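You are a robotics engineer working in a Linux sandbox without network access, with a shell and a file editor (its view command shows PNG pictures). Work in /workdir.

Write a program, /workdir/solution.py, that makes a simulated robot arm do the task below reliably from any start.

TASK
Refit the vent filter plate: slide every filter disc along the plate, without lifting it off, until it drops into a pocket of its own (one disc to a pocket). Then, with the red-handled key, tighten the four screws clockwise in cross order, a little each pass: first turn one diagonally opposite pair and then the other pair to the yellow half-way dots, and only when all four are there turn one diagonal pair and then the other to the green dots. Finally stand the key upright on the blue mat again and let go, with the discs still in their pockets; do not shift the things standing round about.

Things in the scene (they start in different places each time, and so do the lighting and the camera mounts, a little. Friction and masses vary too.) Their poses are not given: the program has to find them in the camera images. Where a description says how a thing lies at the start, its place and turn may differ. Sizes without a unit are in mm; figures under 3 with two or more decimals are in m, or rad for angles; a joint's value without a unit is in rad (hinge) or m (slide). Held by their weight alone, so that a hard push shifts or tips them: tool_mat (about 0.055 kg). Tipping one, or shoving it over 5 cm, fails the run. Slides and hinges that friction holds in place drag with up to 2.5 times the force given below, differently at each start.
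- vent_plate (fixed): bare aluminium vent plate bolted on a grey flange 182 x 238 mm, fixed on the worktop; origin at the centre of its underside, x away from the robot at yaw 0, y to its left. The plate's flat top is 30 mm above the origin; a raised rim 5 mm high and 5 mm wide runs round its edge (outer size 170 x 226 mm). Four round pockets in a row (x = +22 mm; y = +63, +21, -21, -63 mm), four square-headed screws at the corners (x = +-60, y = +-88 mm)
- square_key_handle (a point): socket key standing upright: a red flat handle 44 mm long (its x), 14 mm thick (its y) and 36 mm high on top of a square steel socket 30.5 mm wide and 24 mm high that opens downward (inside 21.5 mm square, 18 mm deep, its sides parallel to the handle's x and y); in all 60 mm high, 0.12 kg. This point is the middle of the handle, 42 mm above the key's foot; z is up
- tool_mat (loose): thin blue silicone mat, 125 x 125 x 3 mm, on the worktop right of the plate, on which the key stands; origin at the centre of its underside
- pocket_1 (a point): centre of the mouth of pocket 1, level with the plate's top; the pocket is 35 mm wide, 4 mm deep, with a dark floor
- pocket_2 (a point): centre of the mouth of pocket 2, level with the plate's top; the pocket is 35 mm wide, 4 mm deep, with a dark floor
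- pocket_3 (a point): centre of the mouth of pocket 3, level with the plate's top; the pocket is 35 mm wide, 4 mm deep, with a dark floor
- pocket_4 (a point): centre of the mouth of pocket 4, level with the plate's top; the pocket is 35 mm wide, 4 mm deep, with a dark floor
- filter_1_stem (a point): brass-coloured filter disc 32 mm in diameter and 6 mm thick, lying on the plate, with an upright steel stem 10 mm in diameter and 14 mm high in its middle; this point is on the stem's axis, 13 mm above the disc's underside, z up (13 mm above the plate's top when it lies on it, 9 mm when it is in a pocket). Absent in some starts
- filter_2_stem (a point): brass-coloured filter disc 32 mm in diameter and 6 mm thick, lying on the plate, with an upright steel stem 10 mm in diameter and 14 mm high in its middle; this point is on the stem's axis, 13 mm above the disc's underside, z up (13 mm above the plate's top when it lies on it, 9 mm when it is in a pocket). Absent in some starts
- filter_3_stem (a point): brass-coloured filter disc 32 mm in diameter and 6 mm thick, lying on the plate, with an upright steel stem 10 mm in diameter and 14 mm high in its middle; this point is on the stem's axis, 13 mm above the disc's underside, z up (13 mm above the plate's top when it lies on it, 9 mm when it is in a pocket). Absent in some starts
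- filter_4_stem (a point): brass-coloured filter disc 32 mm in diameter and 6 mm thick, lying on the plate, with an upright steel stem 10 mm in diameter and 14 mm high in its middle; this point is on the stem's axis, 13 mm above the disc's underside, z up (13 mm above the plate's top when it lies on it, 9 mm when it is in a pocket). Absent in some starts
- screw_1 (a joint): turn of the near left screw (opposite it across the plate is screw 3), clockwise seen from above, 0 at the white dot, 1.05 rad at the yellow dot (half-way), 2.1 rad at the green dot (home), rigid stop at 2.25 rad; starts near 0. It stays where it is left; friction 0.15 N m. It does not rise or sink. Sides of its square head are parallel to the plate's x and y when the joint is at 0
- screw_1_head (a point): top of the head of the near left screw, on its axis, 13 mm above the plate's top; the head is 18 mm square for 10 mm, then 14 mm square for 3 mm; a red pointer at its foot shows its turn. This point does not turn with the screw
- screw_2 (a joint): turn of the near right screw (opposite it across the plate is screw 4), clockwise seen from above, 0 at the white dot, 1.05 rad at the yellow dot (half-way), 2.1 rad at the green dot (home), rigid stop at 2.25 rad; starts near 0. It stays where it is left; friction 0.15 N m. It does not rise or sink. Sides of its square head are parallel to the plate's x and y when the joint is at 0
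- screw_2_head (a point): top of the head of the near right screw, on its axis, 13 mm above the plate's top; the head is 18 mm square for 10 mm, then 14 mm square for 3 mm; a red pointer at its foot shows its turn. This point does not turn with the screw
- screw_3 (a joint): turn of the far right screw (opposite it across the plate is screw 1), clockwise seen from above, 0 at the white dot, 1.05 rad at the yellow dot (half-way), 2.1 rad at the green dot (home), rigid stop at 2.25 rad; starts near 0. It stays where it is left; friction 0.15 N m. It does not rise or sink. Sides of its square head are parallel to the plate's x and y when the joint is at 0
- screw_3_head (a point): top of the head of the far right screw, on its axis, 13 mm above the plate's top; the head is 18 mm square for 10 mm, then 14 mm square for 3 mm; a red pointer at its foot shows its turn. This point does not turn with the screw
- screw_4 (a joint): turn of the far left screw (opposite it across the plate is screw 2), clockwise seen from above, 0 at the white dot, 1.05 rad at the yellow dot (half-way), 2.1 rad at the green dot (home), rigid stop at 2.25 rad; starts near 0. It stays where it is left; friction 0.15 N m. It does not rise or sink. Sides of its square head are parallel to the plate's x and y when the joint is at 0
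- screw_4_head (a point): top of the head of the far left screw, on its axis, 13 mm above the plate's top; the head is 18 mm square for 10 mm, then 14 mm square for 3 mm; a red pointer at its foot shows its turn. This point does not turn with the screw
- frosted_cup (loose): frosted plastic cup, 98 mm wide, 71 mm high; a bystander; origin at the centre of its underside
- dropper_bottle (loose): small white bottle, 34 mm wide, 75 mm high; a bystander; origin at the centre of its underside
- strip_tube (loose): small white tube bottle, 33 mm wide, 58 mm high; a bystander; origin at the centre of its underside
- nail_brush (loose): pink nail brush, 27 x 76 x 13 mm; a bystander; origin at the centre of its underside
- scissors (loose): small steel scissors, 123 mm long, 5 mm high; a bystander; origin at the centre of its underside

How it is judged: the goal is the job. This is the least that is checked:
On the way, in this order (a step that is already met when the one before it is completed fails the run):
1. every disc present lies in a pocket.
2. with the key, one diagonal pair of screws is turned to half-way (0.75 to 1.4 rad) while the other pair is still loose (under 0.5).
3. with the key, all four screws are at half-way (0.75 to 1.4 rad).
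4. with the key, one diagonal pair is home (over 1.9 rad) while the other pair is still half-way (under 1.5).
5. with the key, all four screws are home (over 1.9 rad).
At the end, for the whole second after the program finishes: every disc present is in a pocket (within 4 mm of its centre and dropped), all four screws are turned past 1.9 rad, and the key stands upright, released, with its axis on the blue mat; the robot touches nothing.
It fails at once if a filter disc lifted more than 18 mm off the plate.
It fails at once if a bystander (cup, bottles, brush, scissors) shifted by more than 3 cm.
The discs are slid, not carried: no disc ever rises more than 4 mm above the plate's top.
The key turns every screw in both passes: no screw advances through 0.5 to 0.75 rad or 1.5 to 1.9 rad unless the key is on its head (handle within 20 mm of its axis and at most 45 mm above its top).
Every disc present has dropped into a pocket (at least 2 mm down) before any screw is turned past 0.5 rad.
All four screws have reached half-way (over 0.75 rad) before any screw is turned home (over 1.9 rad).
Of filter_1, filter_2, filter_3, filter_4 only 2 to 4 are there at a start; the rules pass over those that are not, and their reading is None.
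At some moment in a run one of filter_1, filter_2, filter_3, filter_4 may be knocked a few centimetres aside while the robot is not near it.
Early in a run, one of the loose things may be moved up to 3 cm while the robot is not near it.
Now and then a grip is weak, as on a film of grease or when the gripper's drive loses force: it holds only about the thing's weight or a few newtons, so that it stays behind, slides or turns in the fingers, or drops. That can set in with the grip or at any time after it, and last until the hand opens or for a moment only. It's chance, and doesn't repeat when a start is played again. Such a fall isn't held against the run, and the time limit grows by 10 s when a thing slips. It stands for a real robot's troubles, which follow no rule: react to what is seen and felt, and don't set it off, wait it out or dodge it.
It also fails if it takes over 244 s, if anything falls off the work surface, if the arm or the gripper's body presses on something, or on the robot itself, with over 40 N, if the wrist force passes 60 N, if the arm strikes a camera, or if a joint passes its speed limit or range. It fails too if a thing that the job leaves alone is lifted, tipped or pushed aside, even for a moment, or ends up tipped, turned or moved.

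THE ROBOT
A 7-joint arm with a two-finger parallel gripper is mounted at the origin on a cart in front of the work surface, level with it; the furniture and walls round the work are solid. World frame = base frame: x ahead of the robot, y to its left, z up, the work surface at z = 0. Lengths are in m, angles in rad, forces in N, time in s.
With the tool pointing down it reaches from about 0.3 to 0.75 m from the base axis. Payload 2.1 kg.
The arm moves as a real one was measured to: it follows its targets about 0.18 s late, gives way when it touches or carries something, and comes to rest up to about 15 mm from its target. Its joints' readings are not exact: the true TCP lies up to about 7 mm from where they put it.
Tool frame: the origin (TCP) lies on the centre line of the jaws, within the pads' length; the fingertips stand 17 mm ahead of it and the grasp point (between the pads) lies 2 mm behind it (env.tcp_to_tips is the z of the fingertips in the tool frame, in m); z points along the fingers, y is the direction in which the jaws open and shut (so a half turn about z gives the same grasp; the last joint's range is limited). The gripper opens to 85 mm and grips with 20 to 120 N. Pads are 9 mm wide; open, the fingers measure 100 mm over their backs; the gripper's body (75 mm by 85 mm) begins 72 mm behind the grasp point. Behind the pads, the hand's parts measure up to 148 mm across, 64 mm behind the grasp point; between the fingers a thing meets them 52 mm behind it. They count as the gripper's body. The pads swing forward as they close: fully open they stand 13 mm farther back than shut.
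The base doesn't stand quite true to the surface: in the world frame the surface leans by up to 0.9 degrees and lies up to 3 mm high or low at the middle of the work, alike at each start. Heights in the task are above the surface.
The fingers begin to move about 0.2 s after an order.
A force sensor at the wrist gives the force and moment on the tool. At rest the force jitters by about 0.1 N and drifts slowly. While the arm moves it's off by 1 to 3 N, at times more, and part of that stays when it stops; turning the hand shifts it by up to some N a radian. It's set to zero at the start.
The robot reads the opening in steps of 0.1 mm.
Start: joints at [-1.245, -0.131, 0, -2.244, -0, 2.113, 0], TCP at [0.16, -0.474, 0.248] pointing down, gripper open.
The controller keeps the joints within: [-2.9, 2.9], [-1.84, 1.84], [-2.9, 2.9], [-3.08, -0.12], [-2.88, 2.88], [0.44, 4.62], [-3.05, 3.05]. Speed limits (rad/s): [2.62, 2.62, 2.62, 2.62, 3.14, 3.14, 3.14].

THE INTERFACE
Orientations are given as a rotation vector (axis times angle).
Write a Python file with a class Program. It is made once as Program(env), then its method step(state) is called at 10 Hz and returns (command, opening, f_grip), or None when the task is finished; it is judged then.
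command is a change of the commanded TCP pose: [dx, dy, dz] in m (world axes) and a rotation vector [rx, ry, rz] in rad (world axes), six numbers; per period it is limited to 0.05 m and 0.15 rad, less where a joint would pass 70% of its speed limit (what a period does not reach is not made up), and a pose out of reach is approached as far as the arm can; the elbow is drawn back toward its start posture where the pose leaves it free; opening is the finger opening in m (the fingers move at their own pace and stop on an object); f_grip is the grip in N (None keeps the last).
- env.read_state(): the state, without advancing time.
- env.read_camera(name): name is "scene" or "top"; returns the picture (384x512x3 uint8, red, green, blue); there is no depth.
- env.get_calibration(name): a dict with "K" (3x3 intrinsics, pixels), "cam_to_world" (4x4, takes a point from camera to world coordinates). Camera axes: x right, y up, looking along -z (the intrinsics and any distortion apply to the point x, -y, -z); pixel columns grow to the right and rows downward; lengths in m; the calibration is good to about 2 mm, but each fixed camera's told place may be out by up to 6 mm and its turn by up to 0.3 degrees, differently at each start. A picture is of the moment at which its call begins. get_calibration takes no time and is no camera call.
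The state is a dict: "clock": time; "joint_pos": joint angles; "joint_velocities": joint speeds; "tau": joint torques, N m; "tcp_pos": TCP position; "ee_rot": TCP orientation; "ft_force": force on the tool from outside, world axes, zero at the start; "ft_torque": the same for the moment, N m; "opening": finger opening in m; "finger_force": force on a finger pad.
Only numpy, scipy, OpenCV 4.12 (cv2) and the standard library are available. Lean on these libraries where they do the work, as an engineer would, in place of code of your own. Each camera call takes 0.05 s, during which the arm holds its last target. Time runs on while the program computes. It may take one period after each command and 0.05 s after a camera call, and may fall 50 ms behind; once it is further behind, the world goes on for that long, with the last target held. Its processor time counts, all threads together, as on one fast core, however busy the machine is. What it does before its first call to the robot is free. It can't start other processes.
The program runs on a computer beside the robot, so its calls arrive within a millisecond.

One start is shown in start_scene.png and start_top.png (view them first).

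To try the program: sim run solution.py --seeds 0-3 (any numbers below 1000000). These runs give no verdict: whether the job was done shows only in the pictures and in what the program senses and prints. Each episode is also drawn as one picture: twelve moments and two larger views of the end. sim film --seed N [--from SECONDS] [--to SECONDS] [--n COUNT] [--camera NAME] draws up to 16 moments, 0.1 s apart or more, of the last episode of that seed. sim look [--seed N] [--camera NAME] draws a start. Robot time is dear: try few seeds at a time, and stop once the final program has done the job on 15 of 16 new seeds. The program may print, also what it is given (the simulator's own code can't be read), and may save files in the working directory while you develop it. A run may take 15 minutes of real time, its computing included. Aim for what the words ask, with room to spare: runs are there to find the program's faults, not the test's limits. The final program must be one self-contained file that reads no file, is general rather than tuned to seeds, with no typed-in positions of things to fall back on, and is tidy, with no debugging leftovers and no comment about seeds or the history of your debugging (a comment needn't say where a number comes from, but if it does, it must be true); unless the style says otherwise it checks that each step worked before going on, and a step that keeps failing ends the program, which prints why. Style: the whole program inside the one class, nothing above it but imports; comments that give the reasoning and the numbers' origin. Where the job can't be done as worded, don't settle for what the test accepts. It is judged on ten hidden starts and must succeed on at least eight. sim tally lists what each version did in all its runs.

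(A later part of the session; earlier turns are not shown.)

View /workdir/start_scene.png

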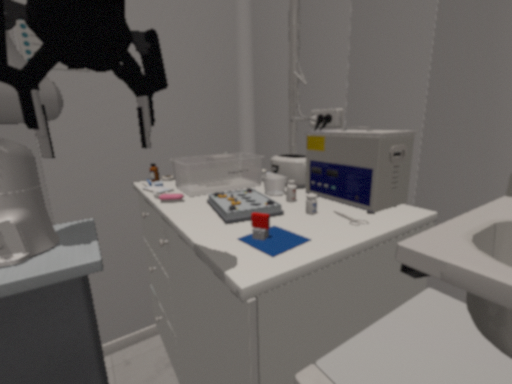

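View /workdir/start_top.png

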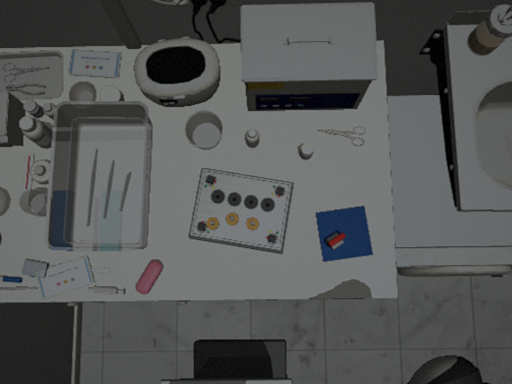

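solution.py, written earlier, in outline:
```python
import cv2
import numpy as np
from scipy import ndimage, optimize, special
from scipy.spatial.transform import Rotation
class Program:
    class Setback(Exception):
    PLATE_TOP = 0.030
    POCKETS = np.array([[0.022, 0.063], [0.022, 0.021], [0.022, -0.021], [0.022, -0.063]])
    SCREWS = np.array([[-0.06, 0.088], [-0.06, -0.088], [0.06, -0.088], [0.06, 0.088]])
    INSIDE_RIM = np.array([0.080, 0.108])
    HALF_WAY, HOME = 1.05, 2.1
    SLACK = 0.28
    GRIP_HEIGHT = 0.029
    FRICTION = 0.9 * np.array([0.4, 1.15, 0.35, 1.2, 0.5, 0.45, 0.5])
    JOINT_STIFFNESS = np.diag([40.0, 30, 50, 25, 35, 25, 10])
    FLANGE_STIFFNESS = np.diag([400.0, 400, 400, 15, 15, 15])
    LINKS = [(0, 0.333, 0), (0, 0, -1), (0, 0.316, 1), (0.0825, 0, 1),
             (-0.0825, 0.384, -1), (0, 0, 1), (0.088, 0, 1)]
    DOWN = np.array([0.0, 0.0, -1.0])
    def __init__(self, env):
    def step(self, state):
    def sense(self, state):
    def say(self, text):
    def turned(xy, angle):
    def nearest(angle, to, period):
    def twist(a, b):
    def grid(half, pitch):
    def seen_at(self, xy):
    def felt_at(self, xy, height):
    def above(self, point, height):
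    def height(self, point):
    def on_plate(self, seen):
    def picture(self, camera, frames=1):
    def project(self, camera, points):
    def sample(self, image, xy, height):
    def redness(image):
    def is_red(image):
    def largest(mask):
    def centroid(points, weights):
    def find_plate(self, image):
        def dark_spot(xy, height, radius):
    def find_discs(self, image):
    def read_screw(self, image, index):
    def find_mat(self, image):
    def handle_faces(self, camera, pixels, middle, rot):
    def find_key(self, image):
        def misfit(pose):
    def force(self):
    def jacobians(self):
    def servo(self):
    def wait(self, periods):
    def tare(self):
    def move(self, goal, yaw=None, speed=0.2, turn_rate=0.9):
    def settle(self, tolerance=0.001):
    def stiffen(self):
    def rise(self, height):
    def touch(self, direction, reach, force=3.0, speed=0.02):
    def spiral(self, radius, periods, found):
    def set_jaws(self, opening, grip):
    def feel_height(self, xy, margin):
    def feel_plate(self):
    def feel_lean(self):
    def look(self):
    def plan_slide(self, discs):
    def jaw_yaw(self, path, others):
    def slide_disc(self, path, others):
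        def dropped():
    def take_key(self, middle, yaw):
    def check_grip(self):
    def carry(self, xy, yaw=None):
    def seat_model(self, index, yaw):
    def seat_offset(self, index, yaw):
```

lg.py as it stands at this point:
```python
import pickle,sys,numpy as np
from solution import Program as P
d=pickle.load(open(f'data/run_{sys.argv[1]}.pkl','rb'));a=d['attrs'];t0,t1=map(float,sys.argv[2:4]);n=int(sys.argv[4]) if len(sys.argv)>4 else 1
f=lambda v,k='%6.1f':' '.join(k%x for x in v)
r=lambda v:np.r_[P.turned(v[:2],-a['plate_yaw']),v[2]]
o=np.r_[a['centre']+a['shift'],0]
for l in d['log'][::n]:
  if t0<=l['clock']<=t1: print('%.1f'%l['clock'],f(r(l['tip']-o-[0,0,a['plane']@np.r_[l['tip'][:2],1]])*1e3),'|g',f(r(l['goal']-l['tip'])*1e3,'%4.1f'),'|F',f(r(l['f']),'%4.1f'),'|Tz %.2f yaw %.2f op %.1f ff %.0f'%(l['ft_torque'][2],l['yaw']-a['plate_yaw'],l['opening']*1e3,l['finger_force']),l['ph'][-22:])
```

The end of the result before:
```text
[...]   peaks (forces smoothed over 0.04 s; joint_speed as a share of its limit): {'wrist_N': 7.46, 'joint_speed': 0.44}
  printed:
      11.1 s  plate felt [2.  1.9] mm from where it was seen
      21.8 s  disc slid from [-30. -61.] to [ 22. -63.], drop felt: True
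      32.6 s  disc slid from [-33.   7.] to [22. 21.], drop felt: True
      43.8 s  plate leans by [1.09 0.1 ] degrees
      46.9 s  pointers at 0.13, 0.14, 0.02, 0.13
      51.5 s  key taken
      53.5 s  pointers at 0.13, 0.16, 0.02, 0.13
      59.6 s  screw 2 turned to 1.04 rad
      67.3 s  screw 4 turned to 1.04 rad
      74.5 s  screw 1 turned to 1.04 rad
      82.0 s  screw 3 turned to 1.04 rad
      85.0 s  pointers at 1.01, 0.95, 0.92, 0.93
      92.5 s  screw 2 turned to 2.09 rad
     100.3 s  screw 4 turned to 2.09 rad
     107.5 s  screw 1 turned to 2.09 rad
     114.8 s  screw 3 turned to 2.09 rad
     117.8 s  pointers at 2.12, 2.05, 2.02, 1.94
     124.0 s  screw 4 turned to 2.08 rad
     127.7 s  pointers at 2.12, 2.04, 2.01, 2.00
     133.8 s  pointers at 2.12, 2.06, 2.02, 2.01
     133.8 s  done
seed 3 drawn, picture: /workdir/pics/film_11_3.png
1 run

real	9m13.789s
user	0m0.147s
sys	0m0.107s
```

```bash
cd /workdir; python3 lg.py 2 83.5 88.2 2; echo; python3 lg.py 2 104 111.5 3; echo;  python3 lg.py 1 111.5 117 2; echo; python3 lg.py 3 96 101 2
cat > sheet.py <<'E'
import pickle,sys,cv2,numpy as np
d=pickle.load(open(f'data/run_{sys.argv[1]}.pkl','rb'));t0,t1=map(float,sys.argv[2:4])
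for cam,fn,box,k,w in(('scene','a.png',np.s_[160:260,195:325],2.4,6),('top','b.png',np.s_[145:295,170:400],2.7,3)):
    o=[]
    for t,c,im in d['pics']:
        if c==cam and t0<=t<=t1:
            x=im[box].astype('f4');x=cv2.resize(x*230/np.percentile(x,97),None,fx=k,fy=k,interpolation=cv2.INTER_CUBIC).clip(0,255).astype('u1')
            cv2.putText(x,'%.1f'%t,(3,15),0,.5,(0,0,255));o.append(x)
    if not o: continue
    o=o[::int(np.ceil(len(o)/(5*w)))]
    while len(o)%w:o.append(o[0]*0)
    cv2.imwrite(fn,np.vstack([np.hstack(o[i:i+w]) for i in range(0,len(o),w)])[...,::-1])
E
python3 sheet.py 2 57 135
```

View /workdir/a.png

View /workdir/b.png

```text
83.7  -61.0   90.1   49.6 |g  0.6 -2.0 -1.6 |F -0.3  0.5 -0.0 |Tz -0.00 yaw -0.18 op 10.6 ff 99 turn_screw/settle/wait
83.9  -61.1   90.0   47.3 |g  0.7 -1.9  0.6 |F -0.0  0.0 -0.1 |Tz -0.01 yaw -0.18 op 10.6 ff 99 ance/turn_screw/settle
84.1  -60.7   89.2   47.3 |g  0.3 -1.1  0.6 |F  0.2  0.2  0.1 |Tz 0.00 yaw -0.17 op 10.6 ff 99 ance/turn_screw/settle
84.3  -60.5   87.6   47.3 |g  0.1  0.5  0.6 |F  0.2 -0.1  0.1 |Tz 0.00 yaw -0.17 op 10.6 ff 99 dvance/turn_screw/tare
84.5  -60.4   86.6   47.3 |g  0.0  1.5 -3.4 |F -0.3  0.0  0.0 |Tz -0.00 yaw -0.17 op 10.6 ff 99 vance/turn_screw/touch
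84.7  -60.1   86.3   46.5 |g -0.3  1.8 -6.5 |F  0.2 -0.1  0.3 |Tz -0.00 yaw -0.17 op 10.6 ff 99 vance/turn_screw/touch
84.9  -60.3   87.2   42.6 |g -0.1  1.0 -6.6 |F -0.0  0.1 -0.6 |Tz 0.00 yaw -0.17 op 10.6 ff 99 vance/turn_screw/touch
85.1  -60.6   88.3   38.0 |g  0.2 -0.2 -6.1 |F  0.1  0.3  0.3 |Tz 0.00 yaw -0.17 op 10.6 ff 99 vance/turn_screw/touch
85.3  -60.5   88.5   33.9 |g  0.1 -0.4 -6.0 |F -0.0  0.2 -0.2 |Tz -0.01 yaw -0.17 op 10.6 ff 99 vance/turn_screw/touch
85.5  -60.4   88.1   30.0 |g  0.0  0.0 -6.1 |F -0.0 -0.2 -0.1 |Tz -0.01 yaw -0.17 op 10.6 ff 99 vance/turn_screw/touch
85.7  -59.3   88.1   29.6 |g  0.0  0.0  1.6 |F -0.8  0.4  3.5 |Tz -0.01 yaw -0.17 op 10.6 ff 99 dvance/turn_screw/move
85.9  -59.3   88.0   29.9 |g  0.0  0.1  6.1 |F -0.4  0.1 -0.2 |Tz -0.01 yaw -0.17 op 10.6 ff 99 dvance/turn_screw/move
86.1  -59.7   87.8   33.8 |g  0.4  0.3  2.1 |F -0.3  0.3 -0.1 |Tz -0.00 yaw -0.17 op 10.6 ff 99 advance/turn_screw
86.3  -58.9   87.0   37.2 |g -0.4  1.1 -1.3 |F -0.3  0.6  0.1 |Tz -0.00 yaw -0.19 op 10.6 ff 99 advance/turn_screw
86.5  -59.3   87.6   37.3 |g  0.0  0.5 -1.3 |F -0.4  1.0  0.9 |Tz 0.02 yaw -0.28 op 10.6 ff 99 advance/turn_screw
86.7  -59.8   88.8   37.1 |g  0.5 -0.7 -1.2 |F -0.7  0.7  0.3 |Tz 0.03 yaw -0.42 op 10.6 ff 99 advance/turn_screw
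86.9  -59.9   88.9   37.1 |g  0.6 -0.9 -1.2 |F -0.9  1.7  0.8 |Tz 0.32 yaw -0.59 op 10.6 ff 99 advance/turn_screw
87.1  -59.9   89.0   37.0 |g  0.6 -1.0 -1.1 |F -0.8  1.5  0.0 |Tz 0.33 yaw -0.79 op 10.6 ff 99 advance/turn_screw
87.3  -59.9   89.0   37.1 |g  0.6 -1.0 -1.2 |F  0.2  2.1  0.7 |Tz -0.00 yaw -0.98 op 10.6 ff 99 advance/turn_screw
87.5  -59.8   89.0   37.2 |g  0.5 -1.0 -1.2 |F -1.1  1.1  1.9 |Tz -0.14 yaw -1.16 op 10.6 ff 99 advance/turn_screw
87.7  -59.7   89.0   37.2 |g  0.5 -1.0 -1.3 |F -0.8  0.7  0.3 |Tz -0.15 yaw -1.27 op 10.6 ff 99 advance/turn_screw
87.9  -59.7   89.1   37.2 |g  0.4 -1.0 -1.3 |F -0.7  1.3  0.9 |Tz -0.14 yaw -1.32 op 10.6 ff 99 advance/turn_screw
88.1  -59.7   89.1   37.1 |g  0.0  0.0  0.0 |F -0.9  0.9  2.6 |Tz -0.17 yaw -1.33 op 10.6 ff 99 let_go/set_jaws/wait

104.0  -61.5   89.1   47.4 |g  1.5 -1.1  0.3 |F  1.1 -0.6 -1.6 |Tz 0.01 yaw -0.24 op 10.6 ff 98 ance/turn_screw/settle
104.3  -60.0   88.3   47.2 |g -0.0 -0.3  0.4 |F  0.7  0.1 -1.5 |Tz 0.00 yaw -0.24 op 10.6 ff 98 dvance/turn_screw/tare
104.6  -59.3   87.6   47.3 |g -0.7  0.4 -5.6 |F  0.2  0.1  0.0 |Tz -0.01 yaw -0.24 op 10.6 ff 98 vance/turn_screw/touch
104.9  -59.0   87.6   41.9 |g -1.0  0.4 -6.2 |F  0.2 -0.4 -0.6 |Tz 0.01 yaw -0.24 op 10.6 ff 98 vance/turn_screw/touch
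105.2  -58.8   87.8   39.3 |g -0.3  0.8 -5.7 |F -1.6 -0.7  5.6 |Tz 0.02 yaw -0.24 op 10.6 ff 99 ance/turn_screw/spiral
105.5  -58.8   88.3   39.4 |g -1.8  0.9 -5.8 |F -1.2 -0.8  2.9 |Tz 0.02 yaw -0.24 op 10.6 ff 99 ance/turn_screw/spiral
105.8  -59.3   89.6   39.5 |g -2.3 -1.9 -5.8 |F  0.6 -0.3  1.2 |Tz 0.00 yaw -0.24 op 10.6 ff 99 ance/turn_screw/spiral
106.1  -60.1   88.3   39.4 |g  0.1 -2.2 -5.8 |F -0.1  0.4  2.0 |Tz -0.00 yaw -0.24 op 10.6 ff 99 ance/turn_screw/spiral
106.4  -60.0   87.4   39.4 |g  2.1  0.1 -5.7 |F -0.0  0.8  2.3 |Tz -0.01 yaw -0.24 op 10.6 ff 99 ance/turn_screw/spiral
106.7  -59.9   87.5   39.4 |g  0.9  2.7 -5.8 |F -0.5  0.5  2.1 |Tz -0.01 yaw -0.24 op 10.6 ff 99 ance/turn_screw/spiral
107.0  -59.9   87.9   39.4 |g -2.2  1.7 -5.8 |F  0.0 -0.2  2.3 |Tz -0.00 yaw -0.24 op 10.6 ff 99 ance/turn_screw/spiral
107.3  -59.9   88.2   39.4 |g -2.3 -2.1 -5.7 |F  0.4 -0.2  2.7 |Tz -0.01 yaw -0.24 op 10.6 ff 99 ance/turn_screw/spiral
107.6  -59.9   87.6   39.4 |g  1.3 -2.4 -5.7 |F -0.4  0.7  2.8 |Tz 0.00 yaw -0.24 op 10.6 ff 99 ance/turn_screw/spiral
107.9  -59.8   87.3   39.4 |g  3.1  1.5 -5.8 |F -0.3  1.1  2.2 |Tz -0.00 yaw -0.24 op 10.6 ff 99 ance/turn_screw/spiral
108.2  -59.2   87.4   39.4 |g -0.9  4.2 -5.8 |F -0.4 -0.5  2.7 |Tz 0.00 yaw -0.24 op 10.6 ff 99 ance/turn_screw/spiral
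108.5  -59.4   88.4   39.4 |g -4.5  0.4 -5.7 |F  0.3 -0.4  2.8 |Tz 0.00 yaw -0.24 op 10.6 ff 99 ance/turn_screw/spiral
108.8  -60.9   87.9   39.2 |g -0.8 -3.7 -5.5 |F  0.2  0.0  0.9 |Tz -0.00 yaw -0.24 op 10.6 ff 99 ance/turn_screw/spiral
109.1  -62.2   87.9   37.2 |g  5.8 -2.5 -3.6 |F  0.7  2.2  0.3 |Tz 0.02 yaw -0.24 op 10.6 ff 98 ance/turn_screw/spiral
109.4  -61.5   88.0   34.6 |g -0.7 -0.1  1.0 |F -0.1  0.4 -0.2 |Tz -0.01 yaw -0.24 op 10.6 ff 98 advance/turn_screw
109.7  -61.6   88.5   34.6 |g -0.5 -0.6  1.0 |F  0.6  1.1 -0.4 |Tz -0.01 yaw -0.30 op 10.6 ff 98 advance/turn_screw
110.0  -62.0   90.0   37.1 |g -0.2 -2.0 -1.4 |F  0.9  1.5 -0.3 |Tz 0.14 yaw -0.50 op 10.6 ff 99 advance/turn_screw
110.3  -61.7   90.4   37.2 |g -0.4 -2.5 -1.6 |F  2.8  0.9 -1.3 |Tz 0.38 yaw -0.77 op 10.6 ff 99 advance/turn_screw
110.6  -61.1   90.7   37.5 |g -1.1 -2.8 -1.9 |F  3.0 -1.3  4.0 |Tz -0.00 yaw -1.07 op 10.6 ff 99 advance/turn_screw
110.9  -59.4   89.8   39.3 |g -2.8 -1.8 -3.7 |F -0.2  0.7  4.5 |Tz -0.01 yaw -1.27 op 10.6 ff 99 advance/turn_screw
111.2  -59.8   89.6   39.3 |g -2.4 -1.6 -3.7 |F  0.5  0.0  4.4 |Tz 0.01 yaw -1.33 op 10.6 ff 99 advance/turn_screw

111.7   58.4  -90.0   49.1 |g  2.0  0.6 -1.9 |F -0.0 -1.7 -0.3 |Tz 0.01 yaw -0.89 op 10.7 ff 99 turn_screw/settle/wait
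111.9   59.2  -89.5   46.9 |g  1.1  0.0  0.2 |F  0.4 -1.7  0.2 |Tz 0.02 yaw -0.89 op 10.7 ff 99 ance/turn_screw/settle
112.1   60.1  -89.6   47.1 |g  0.2  0.2  0.1 |F  0.1 -1.9  0.4 |Tz 0.01 yaw -0.89 op 10.7 ff 99 dvance/turn_screw/tare
112.3   60.6  -89.6   47.3 |g -0.3  0.1 -4.1 |F -0.1 -0.3 -0.0 |Tz 0.02 yaw -0.90 op 10.7 ff 99 vance/turn_screw/touch
112.5   61.2  -89.0   45.7 |g -0.9 -0.4 -6.5 |F  0.1  0.4  0.2 |Tz 0.01 yaw -0.90 op 10.7 ff 99 vance/turn_screw/touch
112.7   61.5  -88.8   41.3 |g -1.1 -0.6 -6.2 |F  0.2  0.2 -0.1 |Tz 0.02 yaw -0.90 op 10.7 ff 99 vance/turn_screw/touch
112.9   62.0  -89.0   38.7 |g -0.7 -0.6 -5.6 |F -0.7  0.4  4.1 |Tz 0.02 yaw -0.90 op 10.7 ff 99 ance/turn_screw/spiral
113.1   62.3  -89.2   38.8 |g -1.1  0.5 -5.7 |F -0.7  0.1  2.7 |Tz 0.01 yaw -0.90 op 10.7 ff 99 ance/turn_screw/spiral
113.3   62.3  -89.1   38.8 |g -2.0  1.1 -5.7 |F -0.6  0.0  2.8 |Tz 0.02 yaw -0.90 op 10.7 ff 99 ance/turn_screw/spiral
113.5   62.3  -89.1   38.8 |g -3.1  0.6 -5.7 |F  0.1 -0.2  1.8 |Tz 0.02 yaw -0.90 op 10.7 ff 99 ance/turn_screw/spiral
113.7   61.9  -88.8   38.8 |g -3.2 -1.0 -5.7 |F  0.2  0.1  2.2 |Tz 0.01 yaw -0.90 op 10.7 ff 99 ance/turn_screw/spiral
113.9   60.7  -88.8   38.3 |g -1.1 -2.3 -5.2 |F -0.7  0.4 -0.3 |Tz 0.00 yaw -0.90 op 10.7 ff 99 ance/turn_screw/spiral
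114.1   58.7  -90.2   36.2 |g  0.0  0.0 -0.5 |F -0.0 -0.0  0.5 |Tz 0.01 yaw -0.90 op 10.7 ff 99 dvance/turn_screw/move
114.3   57.8  -89.7   33.8 |g  0.9 -0.4  1.4 |F -0.3  0.2  1.4 |Tz 0.02 yaw -0.90 op 10.7 ff 99 advance/turn_screw
114.5   58.0  -89.9   34.0 |g  0.7 -0.3  1.2 |F -0.0  0.2  0.6 |Tz 0.01 yaw -0.90 op 10.7 ff 99 advance/turn_screw
114.7   57.9  -89.6   35.1 |g  0.8 -0.6  0.1 |F -0.1  0.3 -0.2 |Tz 0.02 yaw -0.95 op 10.7 ff 99 advance/turn_screw
114.9   58.4  -89.4   37.0 |g  0.3 -0.7 -1.8 |F  0.3  0.1  0.4 |Tz 0.02 yaw -1.04 op 10.7 ff 99 advance/turn_screw
115.1   59.2  -89.6   37.3 |g -0.5 -0.5 -2.2 |F  2.0 -0.2 -0.4 |Tz 0.06 yaw -1.18 op 10.7 ff 99 advance/turn_screw
115.3   59.3  -89.6   37.4 |g -0.6 -0.6 -2.3 |F  0.8 -0.4 -0.7 |Tz 0.25 yaw -1.34 op 10.7 ff 99 advance/turn_screw
115.5   60.3  -89.5   38.3 |g -1.6 -0.6 -3.1 |F -0.3  1.5  4.3 |Tz 0.01 yaw -1.54 op 10.7 ff 99 advance/turn_screw
115.7   59.2  -90.8   38.9 |g -0.4  0.6 -3.7 |F -1.3  0.1  3.5 |Tz 0.01 yaw -1.74 op 10.7 ff 99 advance/turn_screw
115.9   58.5  -90.7   39.0 |g  0.3  0.6 -3.9 |F -1.2 -0.2  1.4 |Tz 0.00 yaw -1.93 op 10.7 ff 99 advance/turn_screw
116.1   58.0  -90.9   39.0 |g  0.8  0.7 -3.8 |F -0.7  0.3  1.6 |Tz -0.01 yaw -2.10 op 10.7 ff 99 advance/turn_screw
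116.3   57.6  -91.1   39.0 |g  1.1  0.9 -3.8 |F -2.0 -0.3  1.2 |Tz -0.00 yaw -2.24 op 10.7 ff 99 advance/turn_screw
116.5   57.6  -91.1   38.9 |g  1.1  0.9 -3.8 |F -2.1 -0.3  1.5 |Tz -0.01 yaw -2.33 op 10.7 ff 99 advance/turn_screw
116.7   57.6  -91.1   38.9 |g  1.2  0.9 -3.7 |F -1.8  0.3  1.9 |Tz -0.00 yaw -2.37 op 10.7 ff 99 advance/turn_screw
116.9   57.6  -91.1   38.9 |g  0.0  0.0  0.0 |F -2.0  0.4  2.5 |Tz -0.02 yaw -2.38 op 10.7 ff 99 let_go/set_jaws/wait

96.0   59.9   88.4   47.4 |g  1.2 -0.2  0.4 |F -0.2  0.0 -0.1 |Tz 0.00 yaw 0.63 op 10.6 ff 99 ance/turn_screw/settle
96.2   61.0   88.1   47.5 |g  0.1  0.1  0.2 |F -0.3 -0.2  0.4 |Tz 0.00 yaw 0.63 op 10.6 ff 99 dvance/turn_screw/tare
96.5   61.7   87.5   47.6 |g -0.5  0.6 -3.9 |F  0.1  0.1 -0.4 |Tz -0.01 yaw 0.64 op 10.6 ff 99 vance/turn_screw/touch
96.7   61.9   86.9   46.0 |g -0.8  1.3 -6.3 |F  0.0  0.2 -0.2 |Tz -0.00 yaw 0.64 op 10.6 ff 99 vance/turn_screw/touch
96.8   62.0   86.5   41.7 |g -0.8  1.7 -6.0 |F  0.3  0.3 -0.1 |Tz 0.00 yaw 0.64 op 10.6 ff 99 vance/turn_screw/touch
97.0   62.4   86.2   39.2 |g -0.3  2.4 -3.6 |F -0.7  0.0  4.3 |Tz 0.02 yaw 0.64 op 10.6 ff 99 ance/turn_screw/spiral
97.2   62.5   86.3   39.3 |g -1.1  3.1 -3.6 |F -0.2 -0.6  3.0 |Tz -0.00 yaw 0.64 op 10.6 ff 99 ance/turn_screw/spiral
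97.5   62.4   88.2   39.1 |g -2.1  1.1 -3.4 |F -0.4  0.2  0.2 |Tz 0.01 yaw 0.64 op 10.6 ff 99 ance/turn_screw/spiral
97.7   61.0   90.5   37.3 |g -1.5 -2.3 -1.6 |F  0.4  0.4  0.2 |Tz 0.01 yaw 0.64 op 10.6 ff 99 ance/turn_screw/spiral
97.8   59.3   88.9   35.3 |g  1.0  1.0  0.4 |F  0.2 -0.0 -0.9 |Tz 0.00 yaw 0.64 op 10.6 ff 99 advance/turn_screw
98.0   59.3   89.0   35.0 |g  1.0  0.9  0.7 |F  0.4  0.1 -0.6 |Tz 0.00 yaw 0.64 op 10.6 ff 99 advance/turn_screw
98.2   59.6   89.2   35.1 |g  0.6  0.7  0.6 |F  0.6 -0.3 -1.0 |Tz 0.01 yaw 0.59 op 10.6 ff 99 advance/turn_screw
98.5   60.2   88.9   35.9 |g  0.1  1.1 -0.2 |F  1.6 -0.4 -0.4 |Tz 0.02 yaw 0.49 op 10.6 ff 99 advance/turn_screw
98.7   60.9   88.6   36.6 |g -0.6  1.4 -0.9 |F  1.7  0.1 -1.1 |Tz 0.16 yaw 0.35 op 10.6 ff 99 advance/turn_screw
98.8   60.9   88.5   36.6 |g -0.6  1.4 -0.9 |F  1.9 -0.4 -1.7 |Tz 0.31 yaw 0.17 op 10.6 ff 99 advance/turn_screw
99.0   61.0   88.4   36.6 |g -0.7  1.6 -1.0 |F  1.7 -0.0 -0.3 |Tz 0.31 yaw -0.03 op 10.6 ff 99 advance/turn_screw
99.2   61.0   88.2   36.6 |g -0.7  1.7 -0.9 |F  1.5 -0.3 -0.0 |Tz 0.31 yaw -0.23 op 10.6 ff 99 advance/turn_screw
99.5   61.0   88.1   36.6 |g -0.7  1.8 -0.9 |F  1.2 -0.1 -0.3 |Tz 0.31 yaw -0.42 op 10.6 ff 99 advance/turn_screw
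99.7   60.9   88.0   36.6 |g -0.6  1.9 -0.9 |F  1.0  0.1 -0.2 |Tz 0.32 yaw -0.58 op 10.6 ff 99 advance/turn_screw
99.8   60.9   88.0   36.6 |g -0.6  2.0 -0.9 |F  1.2 -0.3  0.1 |Tz 0.32 yaw -0.70 op 10.6 ff 99 advance/turn_screw
100.0   60.8   87.9   36.6 |g -0.6  2.0 -0.9 |F  0.8 -0.3 -0.4 |Tz 0.31 yaw -0.77 op 10.6 ff 99 advance/turn_screw
100.2   60.8   88.0   36.6 |g -0.5  2.0 -0.9 |F  0.9 -0.5  0.2 |Tz 0.31 yaw -0.80 op 10.6 ff 99 advance/turn_screw
100.5   60.8   88.0   36.6 |g -0.6  2.0 -0.9 |F  0.8 -0.6  0.2 |Tz 0.32 yaw -0.80 op 10.6 ff 99 dvance/turn_screw/move
100.7   60.9   88.0   36.4 |g -0.6  1.9 -0.7 |F  0.8 -1.1  0.6 |Tz 0.09 yaw -0.73 op 10.6 ff 99 dvance/turn_screw/wait
100.8   60.9   87.9   36.2 |g -0.0  0.0  6.5 |F  1.1 -0.8 -0.3 |Tz 0.04 yaw -0.64 op 10.6 ff 99 _screw/carry/rise/move
```

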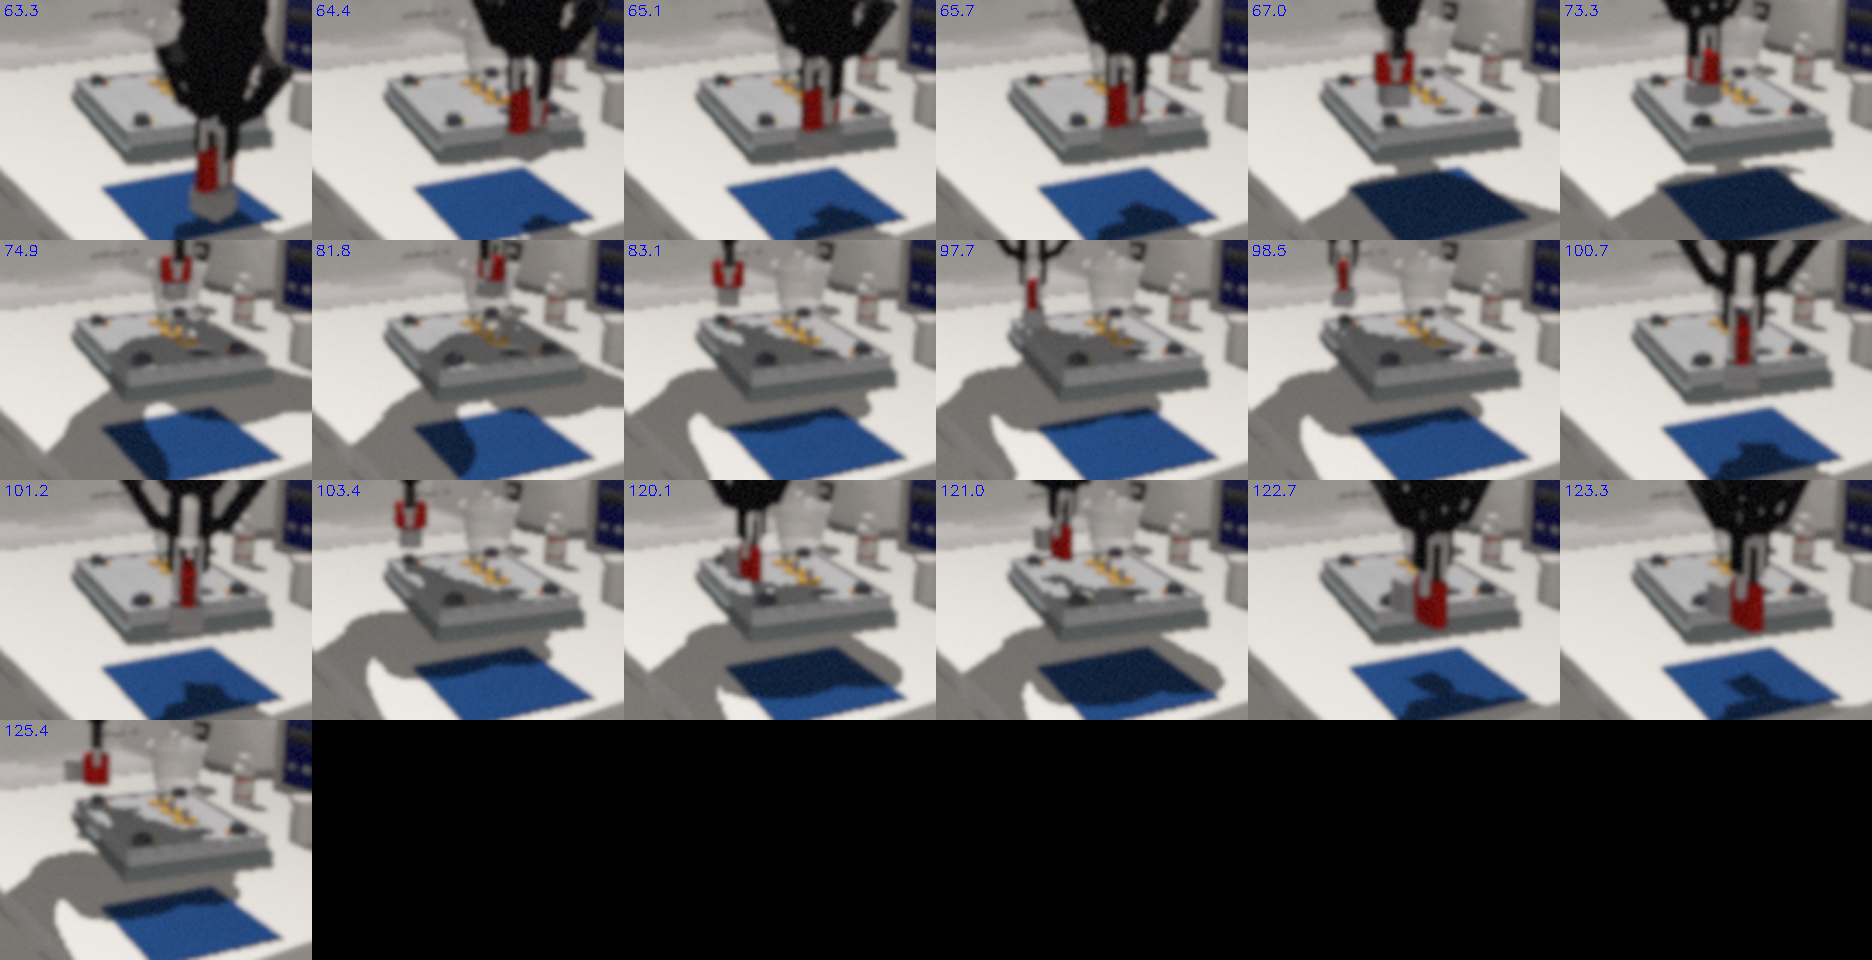

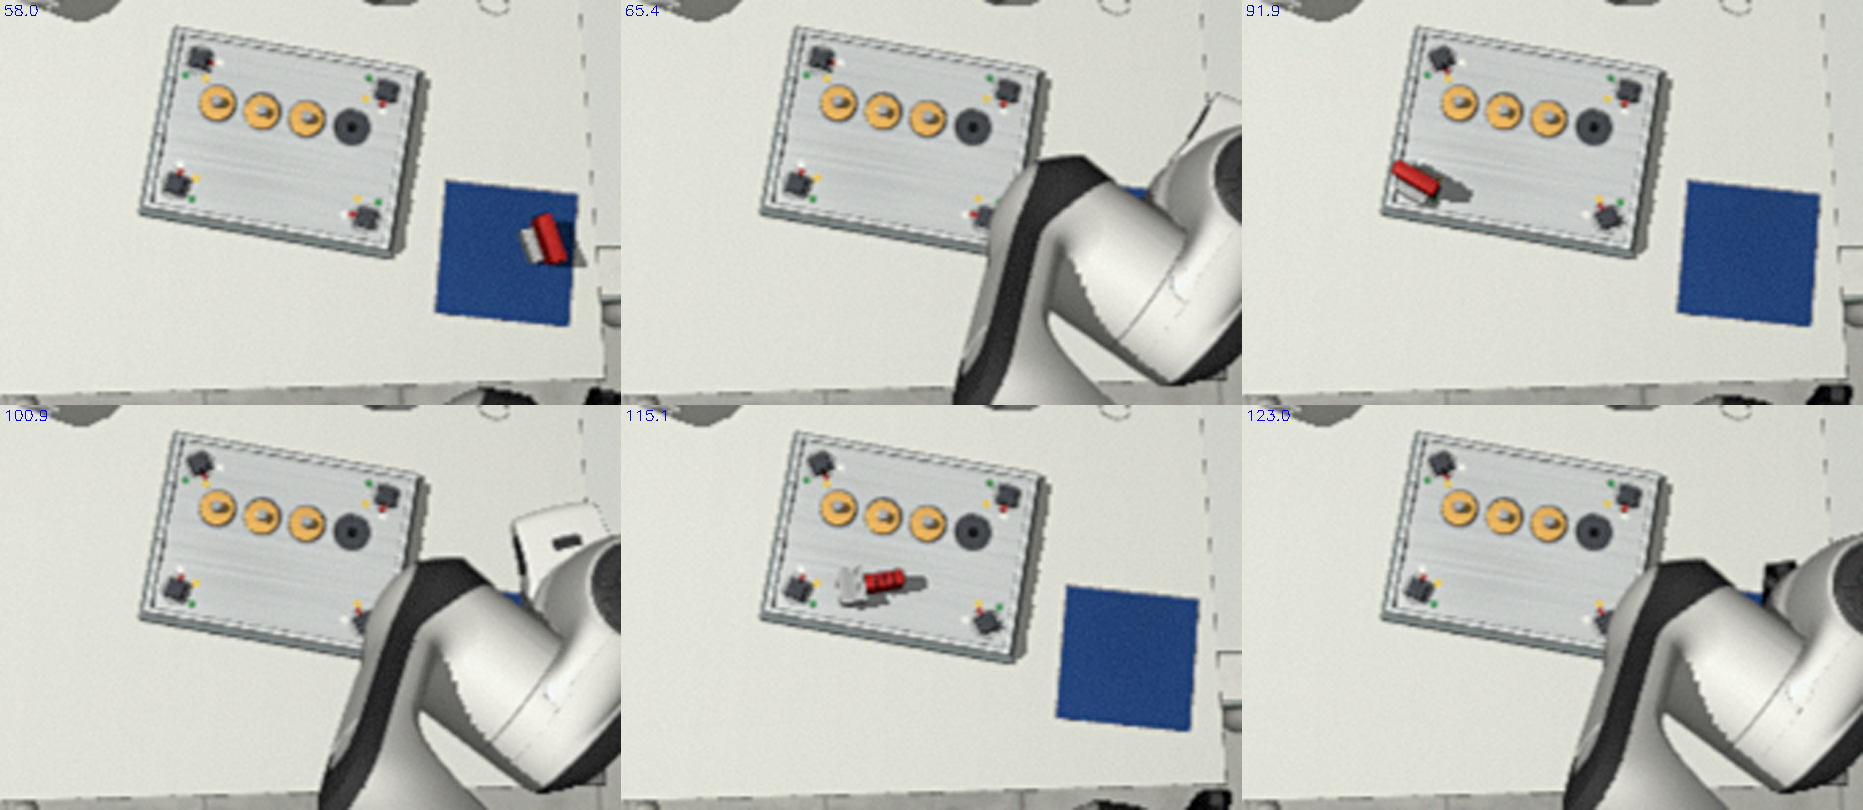

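```bash
cd /workdir; cat > off.py <<'E'
import pickle,numpy as np,cv2
from scipy.spatial.transform import Rotation
from solution import Program
np.set_printoptions(precision=2,suppress=True,linewidth=200)
class Env: tcp_to_tips=.017
def load(seed):
    d=pickle.load(open(f'data/run_{seed}.pkl','rb'));p=Program.__new__(Program);p.__dict__.update(d['attrs']);p.cameras=d['cams'];p.env=Env
    return d,p
def at(d,p,t): p.sense(min(d['log'],key=lambda l:abs(l['clock']-t)))
E
cat > v5.py <<'E'
from off import *
rows=[]
for seed in(1,2,3):
    d,p=load(seed);L=d['log'];out=[]
    for a,b in zip(L,L[1:]):
        if a['ph'].endswith('turn_screw') and b['ph'].endswith('turn_screw/move'):
            i=np.linalg.norm(p.SCREWS-p.on_plate(a['tip'][:2]-p.shift),axis=1).argmin()
            im=[x for t,c,x in d['pics'] if c=='top' and t>a['clock']][0].astype('f4')
            r=p.read_screw(im,i)
            rows.append((i+1,a['ft_torque'][2],p.nearest(p.plate_yaw-a['yaw']-r,.3,np.pi/2),r,(p.height(a['tip'])-p.foot_below)*1e3))
    for t,c,im in d['pics']:
        if c!='scene':continue
        at(d,p,t);im=im.astype('f4')
        mid=p.tip+[0,0,.042-p.foot_below]-np.r_[p.shift*0,0]
        eye=p.cameras['scene']['cam_to_world'][:3,3];side=np.cross(mid-eye,[0,0,1]);side/=np.linalg.norm(side)
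        g=p.grid(.06,.001);P=mid+g[...,:1]*side+g[...,1:]*[0,0,1]
        pa=cv2.remap(im,p.project('scene',P).astype('f4'),None,1);m=p.is_red(pa)
        out.append(np.r_[t,m.sum(),g[m].mean(0)*1e3,np.percentile(g[m][:,1],[2,98])*1e3])
    print(np.array(out)[:25].round().astype(int).T)
rows=np.array(rows);print(rows[np.argsort(rows[:,1])]);print(np.polyfit(rows[:,1],rows[:,2],1))
E
python3 v5.py
```

```text
[[ 52  53  54  54  56  61  63  69  70  76  78  83  85  86  87  93  95 101 104 109 111 128 128 130 131]
 [719 719 725 753 731 819 657 697 705 704 676 822 955 962 850 485 721 401 552 731 830 454 461 536 523]
 [ -9  -7  -7  -7  -8   0  -5   1  -5   3  -8  -1   1   1  -2   0   0  -1  -7  -3  -2  -2  -1  -1  -1]
 [ -7  -7  -7  -7  -7  -5  -5  -5  -5  -5  -7  -5  -6  -6  -6  -5  -5  -4  -4  -5  -5  -3  -3  -4  -4]
 [-26 -25 -25 -25 -23 -21 -21 -21 -21 -21 -23 -22 -23 -23 -21 -24 -21 -22 -22 -19 -21 -22 -21 -23 -23]
 [ 13  12  13  12  11  12  11  11  11  13  11  12  12  12  11  14  11  13  13  11  11  16  15  16  16]]
[[ 63  64  65  66  67  73  75  82  83  98  99 101 101 103 120 121 123 123 125]
 [640 621 602 600 798 622 729 550 675 345 326 477 466 662 753 708 950 957 948]
 [-14 -14 -14 -14  -8   1 -10   1  -9  -9  -8  -6  -6  -4  -7  -7  -6  -6 -10]
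 [ -8  -8  -8  -8  -6  -6  -5  -5  -4  -4  -2  -5  -6  -4 -27 -26 -29 -29 -25]
 [-27 -26 -25 -25 -21 -23 -21 -22 -19 -22 -21 -25 -25 -19 -45 -43 -47 -47 -41]
 [ 12  11  11  11  11  13  11  13  12  14  15  17  15  12  -5  -4  -6  -6  -5]]
[[ 52  53  53  54  55  61  62  68  70  76  77  83  85  85  87  94  95 101 103 109 110 116 118 118 120]
 [837 857 847 848 691 642 551 544 611 489 614 715 814 814 518 712 440 593 507 625 488 757 835 851 597]
 [-10  -9 -10  -9 -11  -2 -14  -3 -11   2 -14  -6  -5  -5 -10  -8 -11  -9 -12  -8  -9  -9  -8  -8 -12]
 [ -8  -7  -7  -7  -8  -8  -8  -8  -8  -8  -9  -7  -7  -7  -8  -8  -8  -8  -8  -8  -8  -8  -7  -7  -8]
 [-24 -23 -23 -24 -23 -23 -23 -24 -23 -23 -25 -23 -23 -23 -26 -22 -25 -22 -24 -22 -26 -23 -23 -23 -23]
 [ 10  11  11  10   9   9   8   8   8  10   9   9  10  10  10   8   9   7  10   8  10   8  10  10   7]]
[[1.   0.15 0.24 2.12 6.3 ]
 [1.   0.16 0.3  1.01 6.86]
 [1.   0.18 0.3  1.01 6.77]
 [1.   0.18 0.3  2.08 6.58]
 [3.   0.2  0.4  0.92 7.05]
 [3.   0.21 0.35 2.02 6.08]
 [4.   0.22 0.35 0.97 6.48]
 [2.   0.23 0.32 2.05 5.79]
 [2.   0.24 0.37 0.94 7.08]
 [2.   0.24 0.36 0.95 7.17]
 [3.   0.25 0.37 1.99 4.14]
 [2.   0.26 0.43 0.88 7.  ]
 [2.   0.26 0.37 1.99 5.68]
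 [4.   0.26 0.38 1.97 4.88]
 [3.   0.28 0.34 2.01 3.58]
 [3.   0.28 0.42 0.9  6.95]
 [2.   0.28 0.35 2.01 4.15]
 [4.   0.31 0.43 1.94 6.89]
 [4.   0.31 0.38 1.97 4.85]
 [4.   0.31 0.35 2.   6.77]
 [4.   0.31 0.38 0.93 6.25]
 [4.   0.35 0.39 1.98 5.55]
 [4.   0.36 0.4  0.91 6.47]
 [4.   0.36 0.35 2.   3.77]
 [4.   0.36 0.35 2.   3.74]
 [4.   0.37 0.35 2.   3.7 ]
 [4.   0.37 0.33 2.02 5.29]]
[0.29 0.28]
```

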